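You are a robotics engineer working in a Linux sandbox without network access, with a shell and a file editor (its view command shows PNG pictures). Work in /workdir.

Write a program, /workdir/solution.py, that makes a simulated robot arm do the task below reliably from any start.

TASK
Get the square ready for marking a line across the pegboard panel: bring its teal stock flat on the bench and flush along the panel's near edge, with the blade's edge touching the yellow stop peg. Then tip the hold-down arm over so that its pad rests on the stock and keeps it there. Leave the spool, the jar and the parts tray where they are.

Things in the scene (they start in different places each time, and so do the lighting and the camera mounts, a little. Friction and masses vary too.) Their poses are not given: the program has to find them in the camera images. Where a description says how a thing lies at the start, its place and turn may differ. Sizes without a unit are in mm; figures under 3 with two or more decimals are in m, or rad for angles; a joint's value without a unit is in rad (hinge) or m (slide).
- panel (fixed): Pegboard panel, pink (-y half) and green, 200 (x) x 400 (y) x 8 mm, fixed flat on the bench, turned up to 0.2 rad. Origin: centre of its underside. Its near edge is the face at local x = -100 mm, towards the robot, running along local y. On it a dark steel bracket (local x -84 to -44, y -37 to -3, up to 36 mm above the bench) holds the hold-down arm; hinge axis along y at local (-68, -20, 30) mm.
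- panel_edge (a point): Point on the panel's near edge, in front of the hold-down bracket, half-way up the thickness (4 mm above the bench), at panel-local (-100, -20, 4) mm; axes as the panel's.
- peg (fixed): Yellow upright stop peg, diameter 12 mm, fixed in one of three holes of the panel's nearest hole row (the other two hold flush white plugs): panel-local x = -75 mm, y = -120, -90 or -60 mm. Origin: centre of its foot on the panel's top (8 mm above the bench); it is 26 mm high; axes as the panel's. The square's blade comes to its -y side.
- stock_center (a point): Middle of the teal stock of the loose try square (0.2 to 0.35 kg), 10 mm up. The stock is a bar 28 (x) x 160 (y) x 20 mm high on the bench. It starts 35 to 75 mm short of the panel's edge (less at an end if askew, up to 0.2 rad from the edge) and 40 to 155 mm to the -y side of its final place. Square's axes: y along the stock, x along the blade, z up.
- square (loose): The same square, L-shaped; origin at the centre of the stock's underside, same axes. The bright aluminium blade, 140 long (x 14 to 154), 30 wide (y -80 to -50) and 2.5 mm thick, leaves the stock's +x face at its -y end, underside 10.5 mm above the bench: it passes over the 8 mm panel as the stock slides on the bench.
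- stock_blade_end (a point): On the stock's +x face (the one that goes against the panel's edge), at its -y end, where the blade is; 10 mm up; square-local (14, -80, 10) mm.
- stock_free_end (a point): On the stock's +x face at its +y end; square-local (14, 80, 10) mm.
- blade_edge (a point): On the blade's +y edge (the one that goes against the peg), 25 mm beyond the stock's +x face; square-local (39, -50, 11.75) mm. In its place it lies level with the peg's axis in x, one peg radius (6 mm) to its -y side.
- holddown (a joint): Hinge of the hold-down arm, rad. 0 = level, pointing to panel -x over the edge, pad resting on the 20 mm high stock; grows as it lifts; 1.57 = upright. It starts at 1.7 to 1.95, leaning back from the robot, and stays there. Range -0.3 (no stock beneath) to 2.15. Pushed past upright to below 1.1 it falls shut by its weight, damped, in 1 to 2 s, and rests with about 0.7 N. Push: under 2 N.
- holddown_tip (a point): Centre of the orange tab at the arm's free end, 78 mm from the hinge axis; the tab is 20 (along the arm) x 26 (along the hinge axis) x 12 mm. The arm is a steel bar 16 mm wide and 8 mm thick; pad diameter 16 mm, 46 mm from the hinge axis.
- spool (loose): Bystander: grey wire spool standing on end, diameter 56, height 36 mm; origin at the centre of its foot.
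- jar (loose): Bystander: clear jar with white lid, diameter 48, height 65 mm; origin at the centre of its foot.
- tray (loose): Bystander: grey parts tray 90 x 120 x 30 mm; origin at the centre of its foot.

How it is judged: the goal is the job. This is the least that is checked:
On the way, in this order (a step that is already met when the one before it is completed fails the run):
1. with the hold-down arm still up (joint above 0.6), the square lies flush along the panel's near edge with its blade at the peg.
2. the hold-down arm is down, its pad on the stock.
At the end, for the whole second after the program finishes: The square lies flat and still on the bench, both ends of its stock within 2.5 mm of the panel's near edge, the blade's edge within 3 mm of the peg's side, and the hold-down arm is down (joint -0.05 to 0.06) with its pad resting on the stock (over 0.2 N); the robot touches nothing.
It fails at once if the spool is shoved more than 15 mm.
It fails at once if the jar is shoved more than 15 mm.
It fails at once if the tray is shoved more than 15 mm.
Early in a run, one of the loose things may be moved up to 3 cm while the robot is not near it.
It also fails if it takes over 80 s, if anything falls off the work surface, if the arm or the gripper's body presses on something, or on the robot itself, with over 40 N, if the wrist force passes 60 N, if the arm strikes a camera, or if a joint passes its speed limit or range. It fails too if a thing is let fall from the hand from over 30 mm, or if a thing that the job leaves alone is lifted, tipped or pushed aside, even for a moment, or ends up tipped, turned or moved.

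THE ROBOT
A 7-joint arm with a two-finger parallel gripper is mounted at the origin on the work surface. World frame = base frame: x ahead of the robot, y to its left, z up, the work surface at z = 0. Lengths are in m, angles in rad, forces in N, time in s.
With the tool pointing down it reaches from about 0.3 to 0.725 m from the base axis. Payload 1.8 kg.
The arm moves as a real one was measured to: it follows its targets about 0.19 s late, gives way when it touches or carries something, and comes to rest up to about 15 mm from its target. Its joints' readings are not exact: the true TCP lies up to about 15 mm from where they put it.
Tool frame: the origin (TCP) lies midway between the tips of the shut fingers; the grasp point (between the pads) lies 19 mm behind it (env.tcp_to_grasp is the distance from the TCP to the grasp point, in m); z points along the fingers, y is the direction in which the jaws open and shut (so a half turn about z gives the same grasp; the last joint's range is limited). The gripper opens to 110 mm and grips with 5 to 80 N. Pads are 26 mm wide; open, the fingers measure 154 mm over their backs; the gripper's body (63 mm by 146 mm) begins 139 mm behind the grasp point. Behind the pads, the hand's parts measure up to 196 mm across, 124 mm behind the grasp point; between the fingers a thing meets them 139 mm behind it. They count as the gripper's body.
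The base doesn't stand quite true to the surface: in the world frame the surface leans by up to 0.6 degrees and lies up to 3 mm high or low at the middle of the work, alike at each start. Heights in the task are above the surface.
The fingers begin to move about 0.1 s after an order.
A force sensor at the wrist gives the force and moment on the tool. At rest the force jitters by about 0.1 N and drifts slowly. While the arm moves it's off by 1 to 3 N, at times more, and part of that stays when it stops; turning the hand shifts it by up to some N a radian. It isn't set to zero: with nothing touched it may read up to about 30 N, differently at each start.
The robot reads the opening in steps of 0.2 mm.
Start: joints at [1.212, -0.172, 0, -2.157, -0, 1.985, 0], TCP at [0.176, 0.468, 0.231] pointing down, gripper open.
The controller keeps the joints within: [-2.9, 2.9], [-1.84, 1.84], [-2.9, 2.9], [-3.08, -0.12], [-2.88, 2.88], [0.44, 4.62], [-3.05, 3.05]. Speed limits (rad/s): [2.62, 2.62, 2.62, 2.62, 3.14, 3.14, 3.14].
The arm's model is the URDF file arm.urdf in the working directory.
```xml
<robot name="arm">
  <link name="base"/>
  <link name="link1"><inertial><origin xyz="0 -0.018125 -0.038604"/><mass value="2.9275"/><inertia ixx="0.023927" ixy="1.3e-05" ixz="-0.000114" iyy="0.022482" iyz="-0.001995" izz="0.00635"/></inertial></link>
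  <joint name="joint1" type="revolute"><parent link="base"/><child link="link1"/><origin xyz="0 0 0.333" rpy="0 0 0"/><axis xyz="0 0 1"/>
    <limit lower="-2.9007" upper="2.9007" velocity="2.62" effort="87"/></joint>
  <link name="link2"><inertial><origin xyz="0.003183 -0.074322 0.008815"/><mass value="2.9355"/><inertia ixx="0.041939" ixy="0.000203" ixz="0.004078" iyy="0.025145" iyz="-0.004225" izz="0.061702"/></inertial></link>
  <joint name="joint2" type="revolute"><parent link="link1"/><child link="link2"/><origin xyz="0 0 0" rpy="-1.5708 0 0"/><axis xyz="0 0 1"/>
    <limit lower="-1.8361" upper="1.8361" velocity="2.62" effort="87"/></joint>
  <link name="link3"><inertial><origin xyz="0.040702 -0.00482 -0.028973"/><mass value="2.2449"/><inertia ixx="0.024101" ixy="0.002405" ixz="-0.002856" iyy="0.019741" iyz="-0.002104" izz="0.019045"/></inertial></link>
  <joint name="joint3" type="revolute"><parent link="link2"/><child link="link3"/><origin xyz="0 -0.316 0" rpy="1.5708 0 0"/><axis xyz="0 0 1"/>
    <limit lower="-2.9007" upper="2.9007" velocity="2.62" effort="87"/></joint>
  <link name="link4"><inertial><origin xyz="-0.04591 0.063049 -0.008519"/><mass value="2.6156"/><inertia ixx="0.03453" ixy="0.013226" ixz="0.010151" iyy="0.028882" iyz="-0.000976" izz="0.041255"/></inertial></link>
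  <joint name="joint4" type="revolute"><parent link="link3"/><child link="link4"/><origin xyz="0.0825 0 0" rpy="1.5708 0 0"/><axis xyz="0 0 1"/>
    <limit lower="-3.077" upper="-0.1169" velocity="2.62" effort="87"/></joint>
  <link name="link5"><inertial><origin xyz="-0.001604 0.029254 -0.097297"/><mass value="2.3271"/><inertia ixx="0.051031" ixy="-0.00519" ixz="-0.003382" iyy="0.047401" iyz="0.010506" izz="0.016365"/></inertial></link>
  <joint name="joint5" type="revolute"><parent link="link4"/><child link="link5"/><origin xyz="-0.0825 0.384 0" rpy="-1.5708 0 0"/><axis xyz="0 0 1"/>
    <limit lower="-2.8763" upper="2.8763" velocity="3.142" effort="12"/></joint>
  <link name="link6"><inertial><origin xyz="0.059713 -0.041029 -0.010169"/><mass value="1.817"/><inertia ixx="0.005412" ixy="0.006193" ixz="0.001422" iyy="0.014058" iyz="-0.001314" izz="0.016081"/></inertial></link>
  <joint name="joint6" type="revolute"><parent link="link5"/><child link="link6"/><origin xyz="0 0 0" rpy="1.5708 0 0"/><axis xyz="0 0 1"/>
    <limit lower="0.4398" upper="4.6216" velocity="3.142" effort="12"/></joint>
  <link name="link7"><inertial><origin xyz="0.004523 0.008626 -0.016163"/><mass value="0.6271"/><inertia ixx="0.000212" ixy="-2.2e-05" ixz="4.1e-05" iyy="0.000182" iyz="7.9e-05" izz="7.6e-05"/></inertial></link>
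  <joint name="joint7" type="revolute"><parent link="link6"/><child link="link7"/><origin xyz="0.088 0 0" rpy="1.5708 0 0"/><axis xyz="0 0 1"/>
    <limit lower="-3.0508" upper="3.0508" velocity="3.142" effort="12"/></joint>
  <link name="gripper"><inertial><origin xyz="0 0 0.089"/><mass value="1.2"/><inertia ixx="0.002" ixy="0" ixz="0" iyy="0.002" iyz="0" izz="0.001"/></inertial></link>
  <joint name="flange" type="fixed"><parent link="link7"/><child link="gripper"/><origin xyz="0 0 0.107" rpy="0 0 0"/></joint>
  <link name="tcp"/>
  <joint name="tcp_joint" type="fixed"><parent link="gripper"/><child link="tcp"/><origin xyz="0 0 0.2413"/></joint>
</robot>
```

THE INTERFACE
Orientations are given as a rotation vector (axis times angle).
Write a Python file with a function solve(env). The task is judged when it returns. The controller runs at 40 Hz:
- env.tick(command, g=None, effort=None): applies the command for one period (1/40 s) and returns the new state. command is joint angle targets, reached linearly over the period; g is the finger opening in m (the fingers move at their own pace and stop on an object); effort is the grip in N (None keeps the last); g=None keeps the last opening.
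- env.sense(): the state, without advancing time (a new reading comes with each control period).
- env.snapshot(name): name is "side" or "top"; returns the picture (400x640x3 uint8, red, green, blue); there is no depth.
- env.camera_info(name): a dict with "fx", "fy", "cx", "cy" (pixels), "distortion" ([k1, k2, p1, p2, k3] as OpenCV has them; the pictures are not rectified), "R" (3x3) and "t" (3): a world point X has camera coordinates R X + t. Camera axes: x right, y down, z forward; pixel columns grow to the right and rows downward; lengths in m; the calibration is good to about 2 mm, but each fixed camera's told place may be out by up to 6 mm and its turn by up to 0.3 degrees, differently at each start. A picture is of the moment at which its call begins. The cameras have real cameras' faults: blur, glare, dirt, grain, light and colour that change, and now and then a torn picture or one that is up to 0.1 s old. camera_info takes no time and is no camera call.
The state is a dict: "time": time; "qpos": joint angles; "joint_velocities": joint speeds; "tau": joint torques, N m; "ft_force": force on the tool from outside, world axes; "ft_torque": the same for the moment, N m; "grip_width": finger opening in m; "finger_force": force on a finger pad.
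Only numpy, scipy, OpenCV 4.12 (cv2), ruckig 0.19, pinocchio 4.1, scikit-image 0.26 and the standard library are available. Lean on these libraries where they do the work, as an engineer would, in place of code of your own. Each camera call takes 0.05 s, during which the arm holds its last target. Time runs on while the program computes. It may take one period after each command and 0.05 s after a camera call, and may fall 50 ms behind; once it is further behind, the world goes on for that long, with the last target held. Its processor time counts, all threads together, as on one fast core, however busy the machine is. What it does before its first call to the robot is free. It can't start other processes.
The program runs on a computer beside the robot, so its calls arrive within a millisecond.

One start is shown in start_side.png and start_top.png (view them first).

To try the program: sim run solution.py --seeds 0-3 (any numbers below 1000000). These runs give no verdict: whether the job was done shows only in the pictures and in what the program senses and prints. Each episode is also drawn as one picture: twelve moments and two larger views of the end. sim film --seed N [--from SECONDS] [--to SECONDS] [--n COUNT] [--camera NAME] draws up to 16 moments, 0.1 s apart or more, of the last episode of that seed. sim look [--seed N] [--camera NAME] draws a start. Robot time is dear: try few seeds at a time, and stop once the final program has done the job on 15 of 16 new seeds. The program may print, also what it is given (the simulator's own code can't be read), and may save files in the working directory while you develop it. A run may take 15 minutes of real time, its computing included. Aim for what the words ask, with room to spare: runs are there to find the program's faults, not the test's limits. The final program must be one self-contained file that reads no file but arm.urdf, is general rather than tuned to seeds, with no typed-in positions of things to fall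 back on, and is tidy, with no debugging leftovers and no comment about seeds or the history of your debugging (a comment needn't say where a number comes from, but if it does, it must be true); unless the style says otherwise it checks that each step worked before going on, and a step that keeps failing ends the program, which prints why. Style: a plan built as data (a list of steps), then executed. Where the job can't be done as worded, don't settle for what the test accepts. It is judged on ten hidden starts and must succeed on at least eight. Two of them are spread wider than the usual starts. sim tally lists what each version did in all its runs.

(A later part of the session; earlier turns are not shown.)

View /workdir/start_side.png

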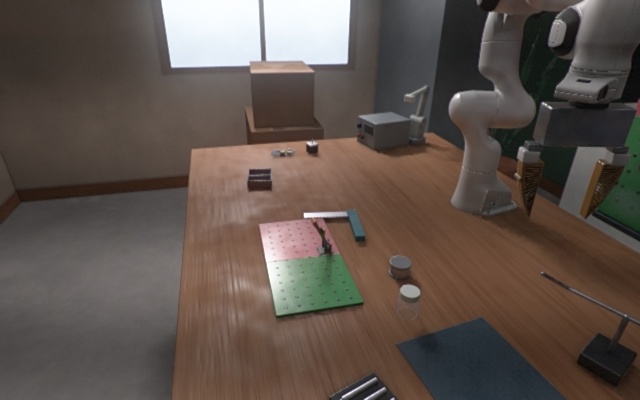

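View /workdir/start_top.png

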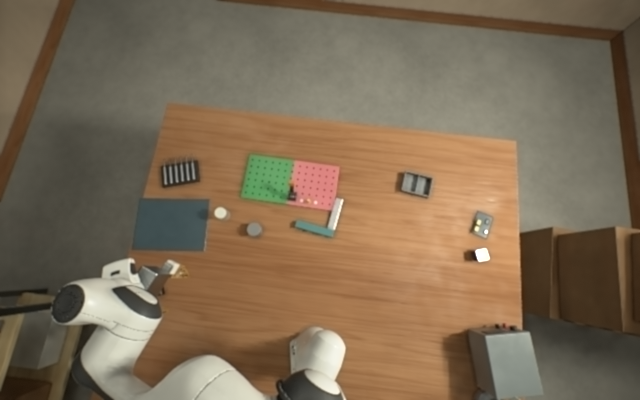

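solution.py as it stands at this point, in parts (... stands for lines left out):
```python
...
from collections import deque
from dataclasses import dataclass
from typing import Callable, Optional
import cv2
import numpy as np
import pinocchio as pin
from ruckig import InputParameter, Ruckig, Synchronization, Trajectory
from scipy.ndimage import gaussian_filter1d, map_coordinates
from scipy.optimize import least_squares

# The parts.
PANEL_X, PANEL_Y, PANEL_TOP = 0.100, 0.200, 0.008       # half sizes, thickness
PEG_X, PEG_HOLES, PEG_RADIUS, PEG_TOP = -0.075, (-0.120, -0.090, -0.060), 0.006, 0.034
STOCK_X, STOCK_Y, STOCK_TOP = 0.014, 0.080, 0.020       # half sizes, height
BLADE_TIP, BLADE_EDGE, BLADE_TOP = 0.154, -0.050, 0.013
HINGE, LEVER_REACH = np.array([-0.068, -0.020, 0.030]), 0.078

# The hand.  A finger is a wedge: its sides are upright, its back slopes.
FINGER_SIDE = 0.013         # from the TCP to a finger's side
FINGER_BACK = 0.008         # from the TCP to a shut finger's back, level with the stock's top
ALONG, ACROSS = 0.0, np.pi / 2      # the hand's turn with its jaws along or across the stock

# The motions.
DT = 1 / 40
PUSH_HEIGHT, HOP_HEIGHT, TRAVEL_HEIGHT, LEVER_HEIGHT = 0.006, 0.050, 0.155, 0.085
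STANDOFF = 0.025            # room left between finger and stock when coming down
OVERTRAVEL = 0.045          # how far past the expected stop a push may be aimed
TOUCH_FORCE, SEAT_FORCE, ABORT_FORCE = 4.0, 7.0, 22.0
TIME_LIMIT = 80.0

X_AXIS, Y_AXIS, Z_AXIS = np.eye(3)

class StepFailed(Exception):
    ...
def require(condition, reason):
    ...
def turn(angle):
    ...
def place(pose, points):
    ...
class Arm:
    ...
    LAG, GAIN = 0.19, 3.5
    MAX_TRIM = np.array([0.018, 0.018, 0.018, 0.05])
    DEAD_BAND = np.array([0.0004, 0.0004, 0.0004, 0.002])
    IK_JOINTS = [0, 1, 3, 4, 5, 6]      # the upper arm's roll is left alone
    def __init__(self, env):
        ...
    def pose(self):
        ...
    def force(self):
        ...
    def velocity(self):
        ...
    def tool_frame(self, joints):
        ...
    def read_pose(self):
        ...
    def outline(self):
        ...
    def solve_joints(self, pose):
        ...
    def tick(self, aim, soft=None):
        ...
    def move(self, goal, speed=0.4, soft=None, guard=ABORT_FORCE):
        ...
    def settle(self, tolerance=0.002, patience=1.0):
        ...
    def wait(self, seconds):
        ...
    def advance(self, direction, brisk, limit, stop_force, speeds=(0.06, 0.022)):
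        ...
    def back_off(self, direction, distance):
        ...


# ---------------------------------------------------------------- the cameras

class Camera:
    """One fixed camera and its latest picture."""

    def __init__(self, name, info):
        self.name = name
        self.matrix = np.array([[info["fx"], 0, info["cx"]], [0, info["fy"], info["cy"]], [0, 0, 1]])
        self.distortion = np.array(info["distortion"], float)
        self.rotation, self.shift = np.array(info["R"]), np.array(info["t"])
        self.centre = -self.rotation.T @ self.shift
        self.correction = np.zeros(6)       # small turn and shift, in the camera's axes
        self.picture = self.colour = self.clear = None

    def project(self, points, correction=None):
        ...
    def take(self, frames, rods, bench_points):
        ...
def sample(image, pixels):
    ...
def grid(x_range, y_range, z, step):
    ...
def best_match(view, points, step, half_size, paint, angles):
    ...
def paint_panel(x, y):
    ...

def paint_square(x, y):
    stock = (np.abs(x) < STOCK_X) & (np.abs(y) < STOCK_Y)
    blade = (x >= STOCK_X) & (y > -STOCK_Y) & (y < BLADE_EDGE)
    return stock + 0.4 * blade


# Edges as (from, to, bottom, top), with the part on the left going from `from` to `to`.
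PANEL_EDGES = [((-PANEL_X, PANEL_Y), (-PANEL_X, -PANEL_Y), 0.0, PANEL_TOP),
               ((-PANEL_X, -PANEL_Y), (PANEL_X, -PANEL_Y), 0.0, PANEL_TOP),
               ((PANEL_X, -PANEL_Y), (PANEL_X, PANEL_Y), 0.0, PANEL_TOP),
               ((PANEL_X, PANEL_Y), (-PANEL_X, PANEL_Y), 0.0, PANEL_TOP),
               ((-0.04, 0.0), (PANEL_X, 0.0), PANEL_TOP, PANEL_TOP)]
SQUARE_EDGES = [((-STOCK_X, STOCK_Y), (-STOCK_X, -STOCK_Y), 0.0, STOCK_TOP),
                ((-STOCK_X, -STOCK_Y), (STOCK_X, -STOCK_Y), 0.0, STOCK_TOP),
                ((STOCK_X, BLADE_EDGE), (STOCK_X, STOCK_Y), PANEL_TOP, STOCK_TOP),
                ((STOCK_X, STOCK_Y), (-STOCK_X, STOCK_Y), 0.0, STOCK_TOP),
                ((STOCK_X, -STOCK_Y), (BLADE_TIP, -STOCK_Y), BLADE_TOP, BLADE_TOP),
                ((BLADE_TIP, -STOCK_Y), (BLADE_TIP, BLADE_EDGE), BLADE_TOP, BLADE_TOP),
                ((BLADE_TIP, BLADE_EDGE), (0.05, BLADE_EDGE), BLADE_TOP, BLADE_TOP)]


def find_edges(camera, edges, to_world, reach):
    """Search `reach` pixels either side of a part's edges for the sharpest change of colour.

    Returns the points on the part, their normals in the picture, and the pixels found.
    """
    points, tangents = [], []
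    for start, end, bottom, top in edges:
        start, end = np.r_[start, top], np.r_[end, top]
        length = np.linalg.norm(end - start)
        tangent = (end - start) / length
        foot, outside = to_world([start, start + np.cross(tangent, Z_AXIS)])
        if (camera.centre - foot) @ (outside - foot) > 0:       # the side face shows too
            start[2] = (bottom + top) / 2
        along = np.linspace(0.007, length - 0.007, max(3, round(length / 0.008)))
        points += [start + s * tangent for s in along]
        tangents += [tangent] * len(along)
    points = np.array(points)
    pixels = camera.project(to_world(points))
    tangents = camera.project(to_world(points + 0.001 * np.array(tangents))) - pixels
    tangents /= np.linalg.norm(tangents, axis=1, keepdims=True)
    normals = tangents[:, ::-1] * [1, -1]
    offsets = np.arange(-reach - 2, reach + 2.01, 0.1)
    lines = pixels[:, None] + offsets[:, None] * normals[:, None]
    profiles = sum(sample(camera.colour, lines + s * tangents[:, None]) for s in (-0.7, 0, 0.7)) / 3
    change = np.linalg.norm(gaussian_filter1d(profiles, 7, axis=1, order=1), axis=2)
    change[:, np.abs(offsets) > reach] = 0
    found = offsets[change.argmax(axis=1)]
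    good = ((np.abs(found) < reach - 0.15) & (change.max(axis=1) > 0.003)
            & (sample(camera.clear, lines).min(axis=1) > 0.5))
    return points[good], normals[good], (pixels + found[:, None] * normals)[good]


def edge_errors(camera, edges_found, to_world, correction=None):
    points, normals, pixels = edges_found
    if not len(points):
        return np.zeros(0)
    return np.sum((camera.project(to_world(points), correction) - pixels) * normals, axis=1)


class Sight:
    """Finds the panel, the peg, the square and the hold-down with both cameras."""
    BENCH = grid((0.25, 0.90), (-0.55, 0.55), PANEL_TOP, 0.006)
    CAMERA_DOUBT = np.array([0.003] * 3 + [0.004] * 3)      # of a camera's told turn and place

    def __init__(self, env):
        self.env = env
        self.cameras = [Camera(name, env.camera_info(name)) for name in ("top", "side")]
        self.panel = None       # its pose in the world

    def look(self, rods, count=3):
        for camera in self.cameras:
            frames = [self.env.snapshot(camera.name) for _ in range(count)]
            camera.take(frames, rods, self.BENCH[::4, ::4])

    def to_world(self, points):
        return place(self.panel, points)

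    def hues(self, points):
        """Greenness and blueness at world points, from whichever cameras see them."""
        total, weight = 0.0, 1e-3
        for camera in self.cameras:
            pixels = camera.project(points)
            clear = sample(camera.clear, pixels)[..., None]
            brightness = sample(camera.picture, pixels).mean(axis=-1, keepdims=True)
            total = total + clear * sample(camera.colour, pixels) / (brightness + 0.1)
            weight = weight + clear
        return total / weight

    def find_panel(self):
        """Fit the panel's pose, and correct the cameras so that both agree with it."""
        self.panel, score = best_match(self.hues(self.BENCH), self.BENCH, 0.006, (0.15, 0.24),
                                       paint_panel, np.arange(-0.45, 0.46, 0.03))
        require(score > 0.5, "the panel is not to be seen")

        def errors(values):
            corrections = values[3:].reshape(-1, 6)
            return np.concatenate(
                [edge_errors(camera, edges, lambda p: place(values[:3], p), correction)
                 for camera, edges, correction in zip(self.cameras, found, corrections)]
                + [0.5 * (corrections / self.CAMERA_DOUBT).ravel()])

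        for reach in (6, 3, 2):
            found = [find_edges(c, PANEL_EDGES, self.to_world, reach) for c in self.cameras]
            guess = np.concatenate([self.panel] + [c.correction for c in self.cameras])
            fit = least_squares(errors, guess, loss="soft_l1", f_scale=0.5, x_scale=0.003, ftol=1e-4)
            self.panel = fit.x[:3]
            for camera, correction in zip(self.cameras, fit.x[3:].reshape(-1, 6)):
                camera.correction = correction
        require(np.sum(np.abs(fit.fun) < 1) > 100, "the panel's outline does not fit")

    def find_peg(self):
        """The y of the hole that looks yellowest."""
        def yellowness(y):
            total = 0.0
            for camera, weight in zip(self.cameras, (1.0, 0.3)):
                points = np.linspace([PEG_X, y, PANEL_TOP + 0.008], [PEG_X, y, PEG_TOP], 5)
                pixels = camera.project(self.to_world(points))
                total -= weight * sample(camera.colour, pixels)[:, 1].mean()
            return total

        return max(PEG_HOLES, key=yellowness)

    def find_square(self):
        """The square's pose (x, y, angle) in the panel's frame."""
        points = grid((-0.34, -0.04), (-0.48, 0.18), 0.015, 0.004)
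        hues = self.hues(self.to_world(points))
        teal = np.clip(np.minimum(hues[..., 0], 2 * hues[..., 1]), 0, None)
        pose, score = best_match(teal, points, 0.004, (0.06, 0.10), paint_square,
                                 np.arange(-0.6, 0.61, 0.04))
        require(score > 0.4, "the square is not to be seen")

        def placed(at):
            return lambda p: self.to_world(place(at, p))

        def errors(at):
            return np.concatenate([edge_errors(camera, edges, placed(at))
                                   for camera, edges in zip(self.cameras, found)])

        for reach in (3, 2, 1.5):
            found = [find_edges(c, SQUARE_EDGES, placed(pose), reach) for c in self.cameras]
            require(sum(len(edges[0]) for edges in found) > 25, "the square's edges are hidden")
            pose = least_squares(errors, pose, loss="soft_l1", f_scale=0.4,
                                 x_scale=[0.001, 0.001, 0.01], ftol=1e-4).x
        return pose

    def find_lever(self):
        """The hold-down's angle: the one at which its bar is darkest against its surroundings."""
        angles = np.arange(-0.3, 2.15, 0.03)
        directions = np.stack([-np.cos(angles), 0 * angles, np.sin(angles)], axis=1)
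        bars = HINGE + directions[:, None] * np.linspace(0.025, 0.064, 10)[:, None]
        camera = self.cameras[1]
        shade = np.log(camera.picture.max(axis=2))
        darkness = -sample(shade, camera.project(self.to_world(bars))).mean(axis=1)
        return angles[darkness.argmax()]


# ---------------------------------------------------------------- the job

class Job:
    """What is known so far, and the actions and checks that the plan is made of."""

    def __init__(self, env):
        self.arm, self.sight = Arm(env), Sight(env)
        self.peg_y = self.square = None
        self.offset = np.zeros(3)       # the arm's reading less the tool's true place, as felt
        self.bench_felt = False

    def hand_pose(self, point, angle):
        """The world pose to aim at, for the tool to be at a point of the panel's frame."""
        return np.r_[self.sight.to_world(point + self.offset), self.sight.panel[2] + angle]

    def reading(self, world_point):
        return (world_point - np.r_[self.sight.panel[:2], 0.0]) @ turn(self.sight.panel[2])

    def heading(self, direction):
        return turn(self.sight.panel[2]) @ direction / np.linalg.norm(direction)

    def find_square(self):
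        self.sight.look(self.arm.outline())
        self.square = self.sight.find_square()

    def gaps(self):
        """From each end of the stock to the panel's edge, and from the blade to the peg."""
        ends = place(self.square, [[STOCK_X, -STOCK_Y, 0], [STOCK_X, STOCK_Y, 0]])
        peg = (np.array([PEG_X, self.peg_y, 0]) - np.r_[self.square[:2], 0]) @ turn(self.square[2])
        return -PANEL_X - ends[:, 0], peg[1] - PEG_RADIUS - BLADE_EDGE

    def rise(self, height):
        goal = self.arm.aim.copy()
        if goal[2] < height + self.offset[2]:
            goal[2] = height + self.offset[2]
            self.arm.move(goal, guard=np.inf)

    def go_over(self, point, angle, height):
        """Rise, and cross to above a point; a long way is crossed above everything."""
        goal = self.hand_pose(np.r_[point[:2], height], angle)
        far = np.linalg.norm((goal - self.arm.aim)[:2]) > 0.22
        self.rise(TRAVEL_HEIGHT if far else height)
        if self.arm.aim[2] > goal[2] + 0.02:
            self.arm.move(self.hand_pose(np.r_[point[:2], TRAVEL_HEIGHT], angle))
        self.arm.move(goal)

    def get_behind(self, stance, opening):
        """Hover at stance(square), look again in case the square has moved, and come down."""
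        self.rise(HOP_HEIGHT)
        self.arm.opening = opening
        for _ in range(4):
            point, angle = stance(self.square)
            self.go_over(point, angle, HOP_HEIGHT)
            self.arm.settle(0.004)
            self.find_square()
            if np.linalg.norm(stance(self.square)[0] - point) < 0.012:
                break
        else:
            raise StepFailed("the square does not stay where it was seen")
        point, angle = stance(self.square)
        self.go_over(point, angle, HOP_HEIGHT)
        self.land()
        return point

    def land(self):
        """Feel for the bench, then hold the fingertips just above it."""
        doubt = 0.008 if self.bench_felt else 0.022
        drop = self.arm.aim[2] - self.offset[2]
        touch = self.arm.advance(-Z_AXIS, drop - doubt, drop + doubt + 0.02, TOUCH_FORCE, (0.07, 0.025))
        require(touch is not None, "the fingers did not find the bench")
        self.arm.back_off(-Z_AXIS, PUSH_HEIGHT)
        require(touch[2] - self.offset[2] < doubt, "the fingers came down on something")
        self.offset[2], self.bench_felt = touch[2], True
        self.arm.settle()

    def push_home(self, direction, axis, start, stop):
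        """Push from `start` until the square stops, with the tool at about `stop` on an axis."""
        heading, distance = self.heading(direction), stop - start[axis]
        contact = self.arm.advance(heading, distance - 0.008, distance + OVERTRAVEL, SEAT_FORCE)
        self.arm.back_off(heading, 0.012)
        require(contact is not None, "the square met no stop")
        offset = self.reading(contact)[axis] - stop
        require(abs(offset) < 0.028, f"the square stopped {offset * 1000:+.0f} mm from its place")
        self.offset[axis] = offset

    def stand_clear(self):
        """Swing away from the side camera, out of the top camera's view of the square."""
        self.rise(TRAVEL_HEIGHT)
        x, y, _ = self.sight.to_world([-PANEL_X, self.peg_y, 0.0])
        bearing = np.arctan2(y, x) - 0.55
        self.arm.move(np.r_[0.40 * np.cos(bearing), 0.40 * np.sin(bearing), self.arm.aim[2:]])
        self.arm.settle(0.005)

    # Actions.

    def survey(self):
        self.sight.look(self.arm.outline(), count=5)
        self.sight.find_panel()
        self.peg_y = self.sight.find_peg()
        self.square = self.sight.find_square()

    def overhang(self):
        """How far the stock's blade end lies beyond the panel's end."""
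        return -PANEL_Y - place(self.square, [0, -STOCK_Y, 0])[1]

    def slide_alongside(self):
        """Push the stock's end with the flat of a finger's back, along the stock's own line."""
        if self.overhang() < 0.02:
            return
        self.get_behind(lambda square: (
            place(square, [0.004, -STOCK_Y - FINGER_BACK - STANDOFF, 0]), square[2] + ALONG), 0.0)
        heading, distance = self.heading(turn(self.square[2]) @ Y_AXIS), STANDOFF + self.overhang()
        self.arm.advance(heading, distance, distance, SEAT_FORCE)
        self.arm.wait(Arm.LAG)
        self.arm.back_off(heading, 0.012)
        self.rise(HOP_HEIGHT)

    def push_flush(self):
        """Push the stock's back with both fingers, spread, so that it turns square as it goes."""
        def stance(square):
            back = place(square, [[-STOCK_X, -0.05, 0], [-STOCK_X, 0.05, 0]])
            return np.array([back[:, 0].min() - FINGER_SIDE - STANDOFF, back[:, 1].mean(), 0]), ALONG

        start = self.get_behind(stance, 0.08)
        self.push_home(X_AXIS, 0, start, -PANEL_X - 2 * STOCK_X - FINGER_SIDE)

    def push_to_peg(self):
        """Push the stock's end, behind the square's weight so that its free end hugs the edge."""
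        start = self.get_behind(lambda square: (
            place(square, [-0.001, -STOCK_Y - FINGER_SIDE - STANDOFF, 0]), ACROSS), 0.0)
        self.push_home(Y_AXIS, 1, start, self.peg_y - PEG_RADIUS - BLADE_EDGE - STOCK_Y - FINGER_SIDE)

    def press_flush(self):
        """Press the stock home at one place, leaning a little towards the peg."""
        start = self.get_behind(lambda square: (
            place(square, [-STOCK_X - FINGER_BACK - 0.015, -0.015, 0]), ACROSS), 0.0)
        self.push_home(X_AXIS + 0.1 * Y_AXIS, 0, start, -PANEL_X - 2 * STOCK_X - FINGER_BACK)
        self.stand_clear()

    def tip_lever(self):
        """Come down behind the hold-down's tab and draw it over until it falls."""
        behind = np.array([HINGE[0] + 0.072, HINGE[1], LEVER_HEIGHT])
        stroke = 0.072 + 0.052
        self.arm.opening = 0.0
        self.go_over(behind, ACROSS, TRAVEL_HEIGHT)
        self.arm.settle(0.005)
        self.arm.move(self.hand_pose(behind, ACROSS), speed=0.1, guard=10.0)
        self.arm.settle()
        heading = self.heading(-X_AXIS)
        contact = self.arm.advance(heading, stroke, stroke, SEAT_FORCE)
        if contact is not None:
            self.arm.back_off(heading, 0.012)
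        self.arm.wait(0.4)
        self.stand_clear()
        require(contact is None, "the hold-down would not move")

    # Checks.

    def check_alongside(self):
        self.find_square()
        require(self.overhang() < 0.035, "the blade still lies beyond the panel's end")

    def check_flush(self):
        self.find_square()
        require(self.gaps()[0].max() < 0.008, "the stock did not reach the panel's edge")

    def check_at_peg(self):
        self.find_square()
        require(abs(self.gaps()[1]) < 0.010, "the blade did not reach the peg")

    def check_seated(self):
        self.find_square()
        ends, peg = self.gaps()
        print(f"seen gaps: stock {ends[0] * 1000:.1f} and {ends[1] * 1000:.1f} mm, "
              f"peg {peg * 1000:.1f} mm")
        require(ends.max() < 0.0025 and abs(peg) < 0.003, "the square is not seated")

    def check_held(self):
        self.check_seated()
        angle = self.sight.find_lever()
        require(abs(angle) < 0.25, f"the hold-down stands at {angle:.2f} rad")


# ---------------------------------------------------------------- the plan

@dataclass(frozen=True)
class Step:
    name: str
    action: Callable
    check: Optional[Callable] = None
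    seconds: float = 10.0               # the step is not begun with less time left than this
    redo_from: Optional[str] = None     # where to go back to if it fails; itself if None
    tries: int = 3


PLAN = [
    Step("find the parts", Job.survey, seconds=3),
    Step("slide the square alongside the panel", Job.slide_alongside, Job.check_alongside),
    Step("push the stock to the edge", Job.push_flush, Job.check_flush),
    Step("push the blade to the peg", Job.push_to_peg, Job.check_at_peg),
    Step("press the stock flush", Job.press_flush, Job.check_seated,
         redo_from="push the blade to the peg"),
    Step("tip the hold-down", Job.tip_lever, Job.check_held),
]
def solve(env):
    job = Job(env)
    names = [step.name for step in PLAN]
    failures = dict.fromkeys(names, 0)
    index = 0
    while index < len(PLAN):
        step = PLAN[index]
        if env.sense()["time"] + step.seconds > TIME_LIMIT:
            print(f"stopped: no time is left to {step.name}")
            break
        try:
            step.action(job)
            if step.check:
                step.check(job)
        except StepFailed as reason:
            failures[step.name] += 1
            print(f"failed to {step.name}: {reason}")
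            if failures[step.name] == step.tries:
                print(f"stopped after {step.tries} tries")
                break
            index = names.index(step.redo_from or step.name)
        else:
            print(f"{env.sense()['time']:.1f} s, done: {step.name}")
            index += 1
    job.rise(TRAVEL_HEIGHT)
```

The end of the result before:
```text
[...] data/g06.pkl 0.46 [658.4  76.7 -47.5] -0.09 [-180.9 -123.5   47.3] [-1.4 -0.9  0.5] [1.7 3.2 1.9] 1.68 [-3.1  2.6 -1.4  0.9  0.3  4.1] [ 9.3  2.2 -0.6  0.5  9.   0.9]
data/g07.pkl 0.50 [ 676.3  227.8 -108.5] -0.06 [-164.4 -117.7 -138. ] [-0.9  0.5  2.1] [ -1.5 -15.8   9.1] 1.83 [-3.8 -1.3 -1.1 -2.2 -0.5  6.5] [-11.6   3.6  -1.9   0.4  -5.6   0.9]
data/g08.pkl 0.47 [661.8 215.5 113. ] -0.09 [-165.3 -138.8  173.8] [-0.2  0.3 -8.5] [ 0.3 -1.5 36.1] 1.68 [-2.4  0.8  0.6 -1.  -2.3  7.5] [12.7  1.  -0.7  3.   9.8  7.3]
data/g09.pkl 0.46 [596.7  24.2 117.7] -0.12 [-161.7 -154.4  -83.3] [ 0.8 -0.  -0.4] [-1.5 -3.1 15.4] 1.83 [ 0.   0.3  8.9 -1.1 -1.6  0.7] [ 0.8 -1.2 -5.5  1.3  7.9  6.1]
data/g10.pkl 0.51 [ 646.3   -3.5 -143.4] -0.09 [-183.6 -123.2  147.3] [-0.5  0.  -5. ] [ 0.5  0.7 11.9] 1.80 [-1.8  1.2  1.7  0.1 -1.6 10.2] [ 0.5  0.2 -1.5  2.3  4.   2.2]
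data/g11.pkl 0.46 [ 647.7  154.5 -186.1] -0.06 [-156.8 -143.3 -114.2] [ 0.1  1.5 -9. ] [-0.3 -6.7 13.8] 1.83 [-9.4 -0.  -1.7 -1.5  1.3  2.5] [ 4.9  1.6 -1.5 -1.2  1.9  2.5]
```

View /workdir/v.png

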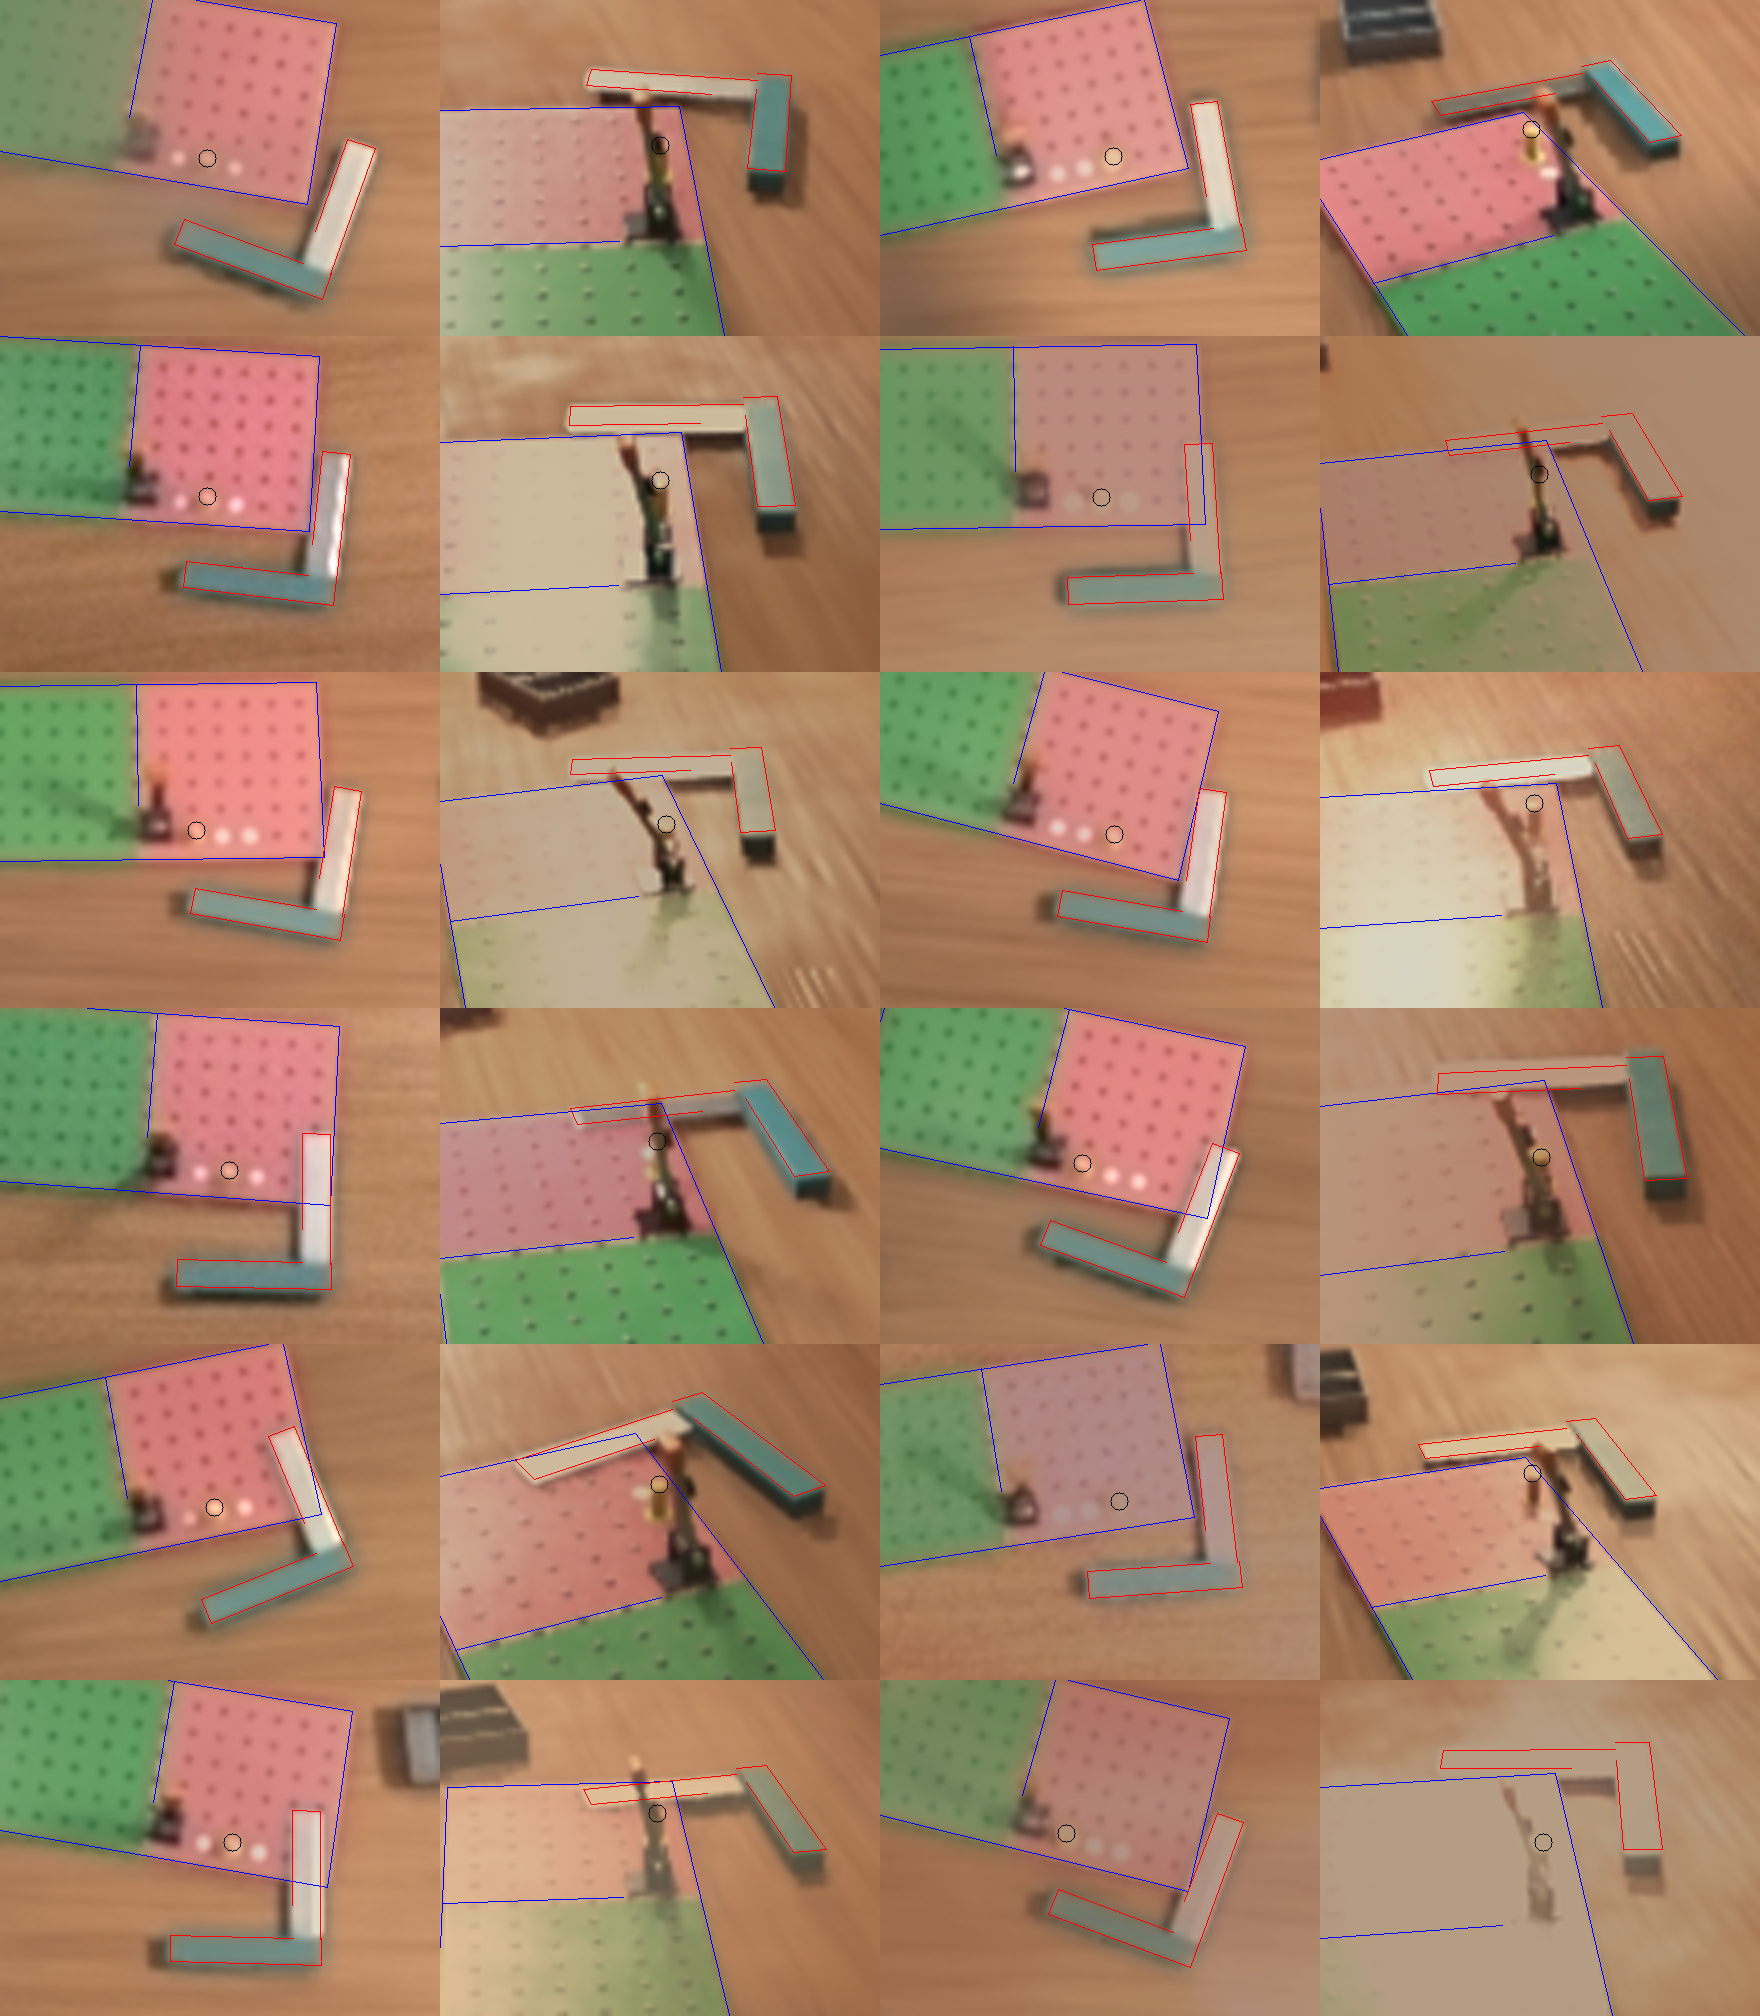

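```bash
cd /workdir; python - <<'E'
s=open('solution.py').read()
def rep(a,b,n=1):
    global s
    assert s.count(a)>=1,a
    s=s.replace(a,b)
def between(a,b,new):
    global s
    i=s.index(a);j=s.index(b,i);s=s[:i]+new+s[j:]
between("# Edges as (from","def find_edges",'''# Upper edges, as (from, to, height).
PANEL_EDGES = [((-PANEL_X, PANEL_Y), (-PANEL_X, -PANEL_Y), PANEL_TOP),
               ((-PANEL_X, -PANEL_Y), (PANEL_X, -PANEL_Y), PANEL_TOP),
               ((PANEL_X, -PANEL_Y), (PANEL_X, PANEL_Y), PANEL_TOP),
               ((PANEL_X, PANEL_Y), (-PANEL_X, PANEL_Y), PANEL_TOP),
               ((-0.04, 0.0), (PANEL_X, 0.0), PANEL_TOP)]
SQUARE_EDGES = [((-STOCK_X, STOCK_Y), (-STOCK_X, -STOCK_Y), STOCK_TOP),
                ((-STOCK_X, -STOCK_Y), (STOCK_X, -STOCK_Y), STOCK_TOP),
                ((STOCK_X, BLADE_EDGE), (STOCK_X, STOCK_Y), STOCK_TOP),
                ((STOCK_X, STOCK_Y), (-STOCK_X, STOCK_Y), STOCK_TOP),
                ((STOCK_X, -STOCK_Y), (BLADE_TIP, -STOCK_Y), BLADE_TOP),
                ((BLADE_TIP, -STOCK_Y), (BLADE_TIP, BLADE_EDGE), BLADE_TOP),
                ((BLADE_TIP, BLADE_EDGE), (0.05, BLADE_EDGE), BLADE_TOP)]


''')
rep("for start, end, bottom, top in edges","for start, end, height in edges")
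rep("np.r_[start, top], np.r_[end, top]","np.r_[start, height], np.r_[end, height]")
between("        foot, outside =","        along = ","")
rep("def __init__(self, name, info):\n        self.name = name","def __init__(self, name, weight, info):\n        self.name, self.weight = name, weight")
rep('''[Camera(name, env.camera_info(name)) for name in ("top", "side")]''','''[Camera(name, weight, env.camera_info(name))
                        for name, weight in self.WEIGHTS.items()]''')
rep("    CAMERA_DOUBT =",'''    WEIGHTS = {"top": 1.0, "side": 0.25}    # the side view is slanting and prone to glare
    CAMERA_DOUBT =''')
rep("    return np.sum((camera.project(to_world(points), correction) - pixels) * normals, axis=1)","    misses = camera.project(to_world(points), correction) - pixels\n    return camera.weight * np.sum(misses * normals, axis=1)")
rep("clear = sample(camera.clear, pixels)[..., None]","clear = camera.weight * sample(camera.clear, pixels)[..., None]")
rep("for camera, weight in zip(self.cameras, (1.0, 0.3)):","for camera in self.cameras:")
rep("total -= weight *","total -= camera.weight *")
rep("[0.5 * (corrections","[0.4 * (corrections")
rep("STANDOFF = 0.025 ","STANDOFF = 0.028 ")
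between("    def get_behind","    def push_home",'''    def square_has_moved(self):
        """A glance past the arm; a square that cannot be made out counts as moved."""
        self.sight.look(self.arm.outline())
        try:
            return np.linalg.norm((self.sight.find_square() - self.square) * [1, 1, 0.1]) > 0.010
        except StepFailed:
            return True

    def get_behind(self, stance, opening):
        """Bring the fingers down at stance(square), a point and a turn; returns the point."""
        self.rise(HOP_HEIGHT)
        self.arm.opening = opening
        self.go_over(*stance(self.square), HOP_HEIGHT)
        self.arm.settle(0.004)
        if not self.bench_felt and self.square_has_moved():
            self.review()
            self.go_over(*stance(self.square), HOP_HEIGHT)
            self.arm.settle(0.004)
        self.land()
        return stance(self.square)[0]

    def land(self):
        """Feel for the bench, then hold the fingertips just above it."""
        doubt = 0.008 if self.bench_felt else 0.020
        drop = self.arm.aim[2] - self.offset[2]
        touch = self.arm.advance(-Z_AXIS, drop - doubt, drop + 0.04, TOUCH_FORCE, (0.07, 0.025))
        require(touch is not None, "the fingers did not find the bench")
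        self.arm.back_off(-Z_AXIS, PUSH_HEIGHT)
        if touch[2] - self.offset[2] > doubt:
            self.standoff += 0.012
            raise StepFailed("the fingers came down on something")
        self.offset[2], self.bench_felt = touch[2], True
        self.arm.settle()

''')
between("    def find_square(self):\n        self.sight.look","    def gaps","")
rep("        self.bench_felt = False\n","        self.bench_felt = False\n        self.standoff = STANDOFF\n")
between("    def stand_clear","    # Actions.",'''    def review(self):
        """Swing out of both cameras' way, and find the square afresh."""
        self.rise(TRAVEL_HEIGHT)
        x, y, _ = self.sight.to_world([-PANEL_X, min(self.square[1] - STOCK_Y, self.peg_y), 0.0])
        bearing = np.arctan2(y, x) - 0.42
        self.arm.move(np.r_[0.38 * np.cos(bearing), 0.38 * np.sin(bearing), self.arm.aim[2:]])
        self.arm.settle(0.01)
        self.sight.look(self.arm.outline(), count=5)
        self.square = self.sight.find_square()

''')
between("    def slide_alongside","# ---------------------------------------------------------------- the plan",'''    def slide_alongside(self):
        """Push the stock's end with the flat of a finger's back, along the stock's own line."""
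        if self.overhang() < 0.02:
            return
        self.get_behind(lambda square: (
            place(square, [0.004, -STOCK_Y - FINGER_BACK - self.standoff, 0]), square[2] + ALONG), 0.0)
        heading = self.heading(turn(self.square[2]) @ Y_AXIS)
        distance = self.standoff + self.overhang()
        self.arm.advance(heading, distance, distance, SEAT_FORCE)
        self.arm.wait(Arm.LAG)
        self.arm.back_off(heading, 0.008)
        self.review()

    def push_flush(self):
        """Push the stock's back with both fingers, spread, so that it turns square as it goes."""
        def stance(square):
            back = place(square, [[-STOCK_X, -0.05, 0], [-STOCK_X, 0.05, 0]])
            x = back[:, 0].min() - FINGER_SIDE - self.standoff
            return np.array([x, back[:, 1].mean(), 0]), ALONG

        start = self.get_behind(stance, 0.08)
        self.push_home(X_AXIS, 0, start, SEATED_X - STOCK_X - FINGER_SIDE)
        self.square = np.array([SEATED_X, self.square[1], 0.0])

    def push_to_peg(self):
        """Push the stock's end, outboard of the square's weight so that it hugs the edge."""
        start = self.get_behind(lambda square: (
            place(square, [-0.001, -STOCK_Y - FINGER_SIDE - self.standoff, 0]), ACROSS), 0.0)
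        seated_y = self.peg_y - PEG_RADIUS - BLADE_EDGE
        self.push_home(Y_AXIS, 1, start, seated_y - STOCK_Y - FINGER_SIDE)
        self.square = np.array([SEATED_X, seated_y, 0.0])

    def press_flush(self):
        """Press the stock home at one place, leaning a little towards the peg."""
        start = self.get_behind(lambda square: (
            place(square, [-STOCK_X - FINGER_BACK - 0.6 * self.standoff, -0.015, 0]), ACROSS), 0.0)
        self.push_home(X_AXIS + 0.1 * Y_AXIS, 0, start, SEATED_X - STOCK_X - FINGER_BACK)
        self.review()

    def tip_lever(self):
        """Come down behind the hold-down's tab and draw it over until it falls."""
        behind = np.array([HINGE[0] + 0.072, HINGE[1], LEVER_HEIGHT])
        stroke = 0.072 + 0.052
        self.arm.opening = 0.0
        self.go_over(behind, ACROSS, TRAVEL_HEIGHT)
        self.arm.settle(0.005)
        self.arm.move(self.hand_pose(behind, ACROSS), speed=0.1, guard=10.0)
        self.arm.settle()
        heading = self.heading(-X_AXIS)
        if self.arm.advance(heading, stroke, stroke, SEAT_FORCE) is not None:
            self.arm.back_off(heading, 0.012)
            raise StepFailed("the hold-down would not move")
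        self.arm.wait(0.4)
        self.review()

    # Checks by sight; push_home makes those by touch.

    def check_alongside(self):
        require(self.overhang() < 0.035, "the blade still lies beyond the panel's end")

    def check_seated(self):
        ends, peg = self.gaps()
        print(f"seen gaps: stock {ends[0] * 1000:.1f} and {ends[1] * 1000:.1f} mm, "
              f"peg {peg * 1000:.1f} mm")
        require(ends.max() < 0.0025 and abs(peg) < 0.003, "the square is not seated")

    def check_held(self):
        angle = self.sight.find_lever()
        require(abs(angle) < 0.25, f"the hold-down stands at {angle:.2f} rad")
        self.check_seated()


''')
rep("HINGE, LEVER_REACH = np.array([-0.068, -0.020, 0.030]), 0.078","HINGE = np.array([-0.068, -0.020, 0.030])\nSEATED_X = -PANEL_X - STOCK_X")
rep("Job.push_flush, Job.check_flush)","Job.push_flush)")
rep("Job.push_to_peg, Job.check_at_peg)","Job.push_to_peg)")
rep("        try:\n            step.action(job)","        try:\n            if failed and job.square is not None:\n                job.review()\n            step.action(job)")
rep("    index = 0\n","    index, failed = 0, False\n")
rep("index = names.index(step.redo_from or step.name)","index, failed = names.index(step.redo_from or step.name), True")
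rep("            index += 1","            index, failed = index + 1, False")
open('solution.py','w').write(s)
s=open('tv.py').read().replace("a,b,_,z","a,b,z");open('tv.py','w').write(s)
E
python tv.py
cat > tail.txt <<'E'


# ---- development logging
import pickle, glob
_solve=solve
def solve(env):
    log=[];looks=[];J=[]
    np.set_printoptions(precision=1,suppress=True)
    t0=Arm.tick
    def tick(self,aim,soft=None):
        t0(self,aim,soft); log.append(np.r_[self.state['time'],self.aim,self.pose,self.trim,self.state['ft_force']])
    Arm.tick=tick
    k0=Camera.take
    def take(self,frames,rods,b):
        looks.append((env.sense()['time'],self.name,np.array(frames),rods)); k0(self,frames,rods,b)
    Camera.take=take
    f0=Sight.find_square
    def fs(self):
        try: r=f0(self)
        except StepFailed as e: print('   sq',e); raise
        print('   %.1f sq'%env.sense()['time'],r*1e3); return r
    Sight.find_square=fs
    i0=Job.__init__
    def init(self,e): i0(self,e); J.append(self)
    Job.__init__=init
    p0=Job.push_home
    def ph(self,*a):
        try: p0(self,*a)
        finally: print('   offset',self.offset*1e3)
    Job.push_home=ph
    try: _solve(env)
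    finally:
        n=len(glob.glob('data/r*.pkl')); print('   log',n,'peg',J[0].peg_y)
        pickle.dump(dict(log=np.array(log),looks=looks,panel=J[0].sight.panel,info={c:env.camera_info(c) for c in('top','side')}),open('data/r%03d.pkl'%n,'wb'))
E
cat solution.py tail.txt > dev.py; sim run dev.py --seeds 1
```

```text
data/g00.pkl 0.49 [ 631.9  113.  -194.4] -0.09 [-168.1 -153.3 -186.3] [-0.2  0.1 -0.1] [ 2.2 -1.9  5.3] 1.74 [-1.3  1.3  1.   2.4 -2.4  0.2] [ 2.9  1.  -0.5  3.   4.4 -0.1]
data/g01.pkl 0.45 [652.8  61.4 177. ] -0.12 [-179.9 -156.3  -81.8] [ 0.  -0.   0.7] [ -0.2   0.7 -11.9] 1.83 [ 0.1  1.5 -0.7  0.1  3.7  3.3] [ 2.8 -1.6  0.8 -2.5 -0.7 -1.1]
data/g02.pkl 0.43 [ 693.1  173.  -162.2] -0.09 [-162.4 -149.7  -64.3] [-0.2  0.  -1. ] [ 2.2  2.8 18.4] 1.83 [-2.5  1.9  0.8  2.2 -1.   1.4] [ 3.5  0.5 -0.7  1.6  7.7  0.2]
data/g03.pkl 0.41 [613.6  31.7 -90.9] -0.09 [-168.9 -133.8   22.7] [0. 0. 1.] [  4.4   1.  -43.1] 1.77 [-0.2  4.6 -0.5  1.9  1.4  1.2] [ 1.8 -1.   1.1 -0.7  1.8 -1.4]
data/g04.pkl 0.43 [703.1  22.7  30.7] -0.06 [-162.6 -133.3 -200.3] [-0.   0.1 -1.5] [-0.8 -8.7 14. ] 2.04 [-1.   8.4 -2.   0.7 -0.6 -0.7] [6.2 0.7 3.  0.6 2.3 0.4]
data/g05.pkl 0.45 [ 683.1   40.4 -169.9] -0.12 [-152.5 -161.    78.5] [-0.2 -0.   0.6] [ 3.  -3.4 20. ] 2.01 [-9.9 -0.6  1.2  0.5 -2.2  7.6] [ 2.6  1.2 -0.8  3.5  7.3  3.5]
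data/g06.pkl 0.48 [657.1  84.3 -46.9] -0.09 [-182.  -124.3   46.8] [-0.2 -0.  -0.4] [  3.8   2.2 -18.3] 1.68 [-2.4  7.6 -1.1  2.1  0.4  2.6] [ 5.   0.5  1.7  0.6  2.  -1.2]
data/g07.pkl 0.43 [ 675.6  234.2 -107.2] -0.06 [-165.  -117.1 -135. ] [-0.3  0.1 -0.3] [ 1.  -7.3  3.7] 1.83 [-4.   1.5 -0.4  0.8 -0.1  3.7] [-1.6  0.9 -0.2  1.1  1.6  0.2]
data/g08.pkl 0.38 [661.6 218.9 112.3] -0.09 [-165.4 -138.5  166.3] [-0.2  0.  -0. ] [ 1.7 -0.9  4.1] 1.71 [-2.2  2.9 -0.1  0.2 -2.2  5.4] [ 4.3  0.8  1.2  3.2 -0.9 -0.2]
data/g09.pkl 0.40 [597.3  32.5 112.4] -0.12 [-160.7 -154.1  -84.2] [-0.1  0.   0.1] [ 1.3  0.9 -9.3] 1.86 [ 0.2  3.9  4.2  2.7 -0.8 -0.7] [-0.7 -1.8 -2.2  1.1  2.5 -1.3]
data/g10.pkl 0.46 [ 647.9    2.7 -144.6] -0.09 [-183.5 -122.9  143.6] [-0.2  0.  -0.2] [ 2.6 -0.5  0.4] 1.80 [-3.5  4.7  0.8  2.  -1.3  7.1] [ 1.1  0.6 -0.3  2.7  2.9 -0.2]
data/g11.pkl 0.43 [ 645.2  157.2 -185.4] -0.06 [-156.8 -141.6 -122.5] [-0.   0.1 -1.3] [ 1.5  2.6 24.1] 1.83 [-7.6  1.7 -1.6 -0.9  1.9  1.7] [ 1.3 -0.2  0.5 -1.6 -0.5  0.1]
seed 1: ran (48.87 s, 0.44 s of it while the program computed)
  peaks (forces smoothed over 0.04 s; joint_speed as a share of its limit): {'wrist_N': 9.72, 'joint_speed': 0.57}
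  printed:
       0.7 sq [-179.8 -156.1  -82.9]
    0.7 s, done: find the parts
       5.2 sq [-179.6 -157.2  -76.5]
       12.5 sq [-173.   -96.4 -107.4]
    12.5 s, done: slide the square alongside the panel
       offset [5.1 0.  5.2]
    22.1 s, done: push the stock to the edge
       offset [  5.1 -19.4   5.5]
    28.5 s, done: push the blade to the peg
       offset [  4.  -19.4   4.6]
       38.1 sq [-113.8  -76.4    5. ]
    seen gaps: stock -0.6 and 0.2 mm, peg 0.2 mm
    38.1 s, done: press the stock flush
       47.6 sq [-113.8  -76.     1.8]
    seen gaps: stock -0.4 and -0.1 mm, peg -0.1 mm
    47.6 s, done: tip the hold-down
       log 0 peg -0.12
seed 1 drawn, picture: /workdir/pics/film_14_1.png
1 run
```

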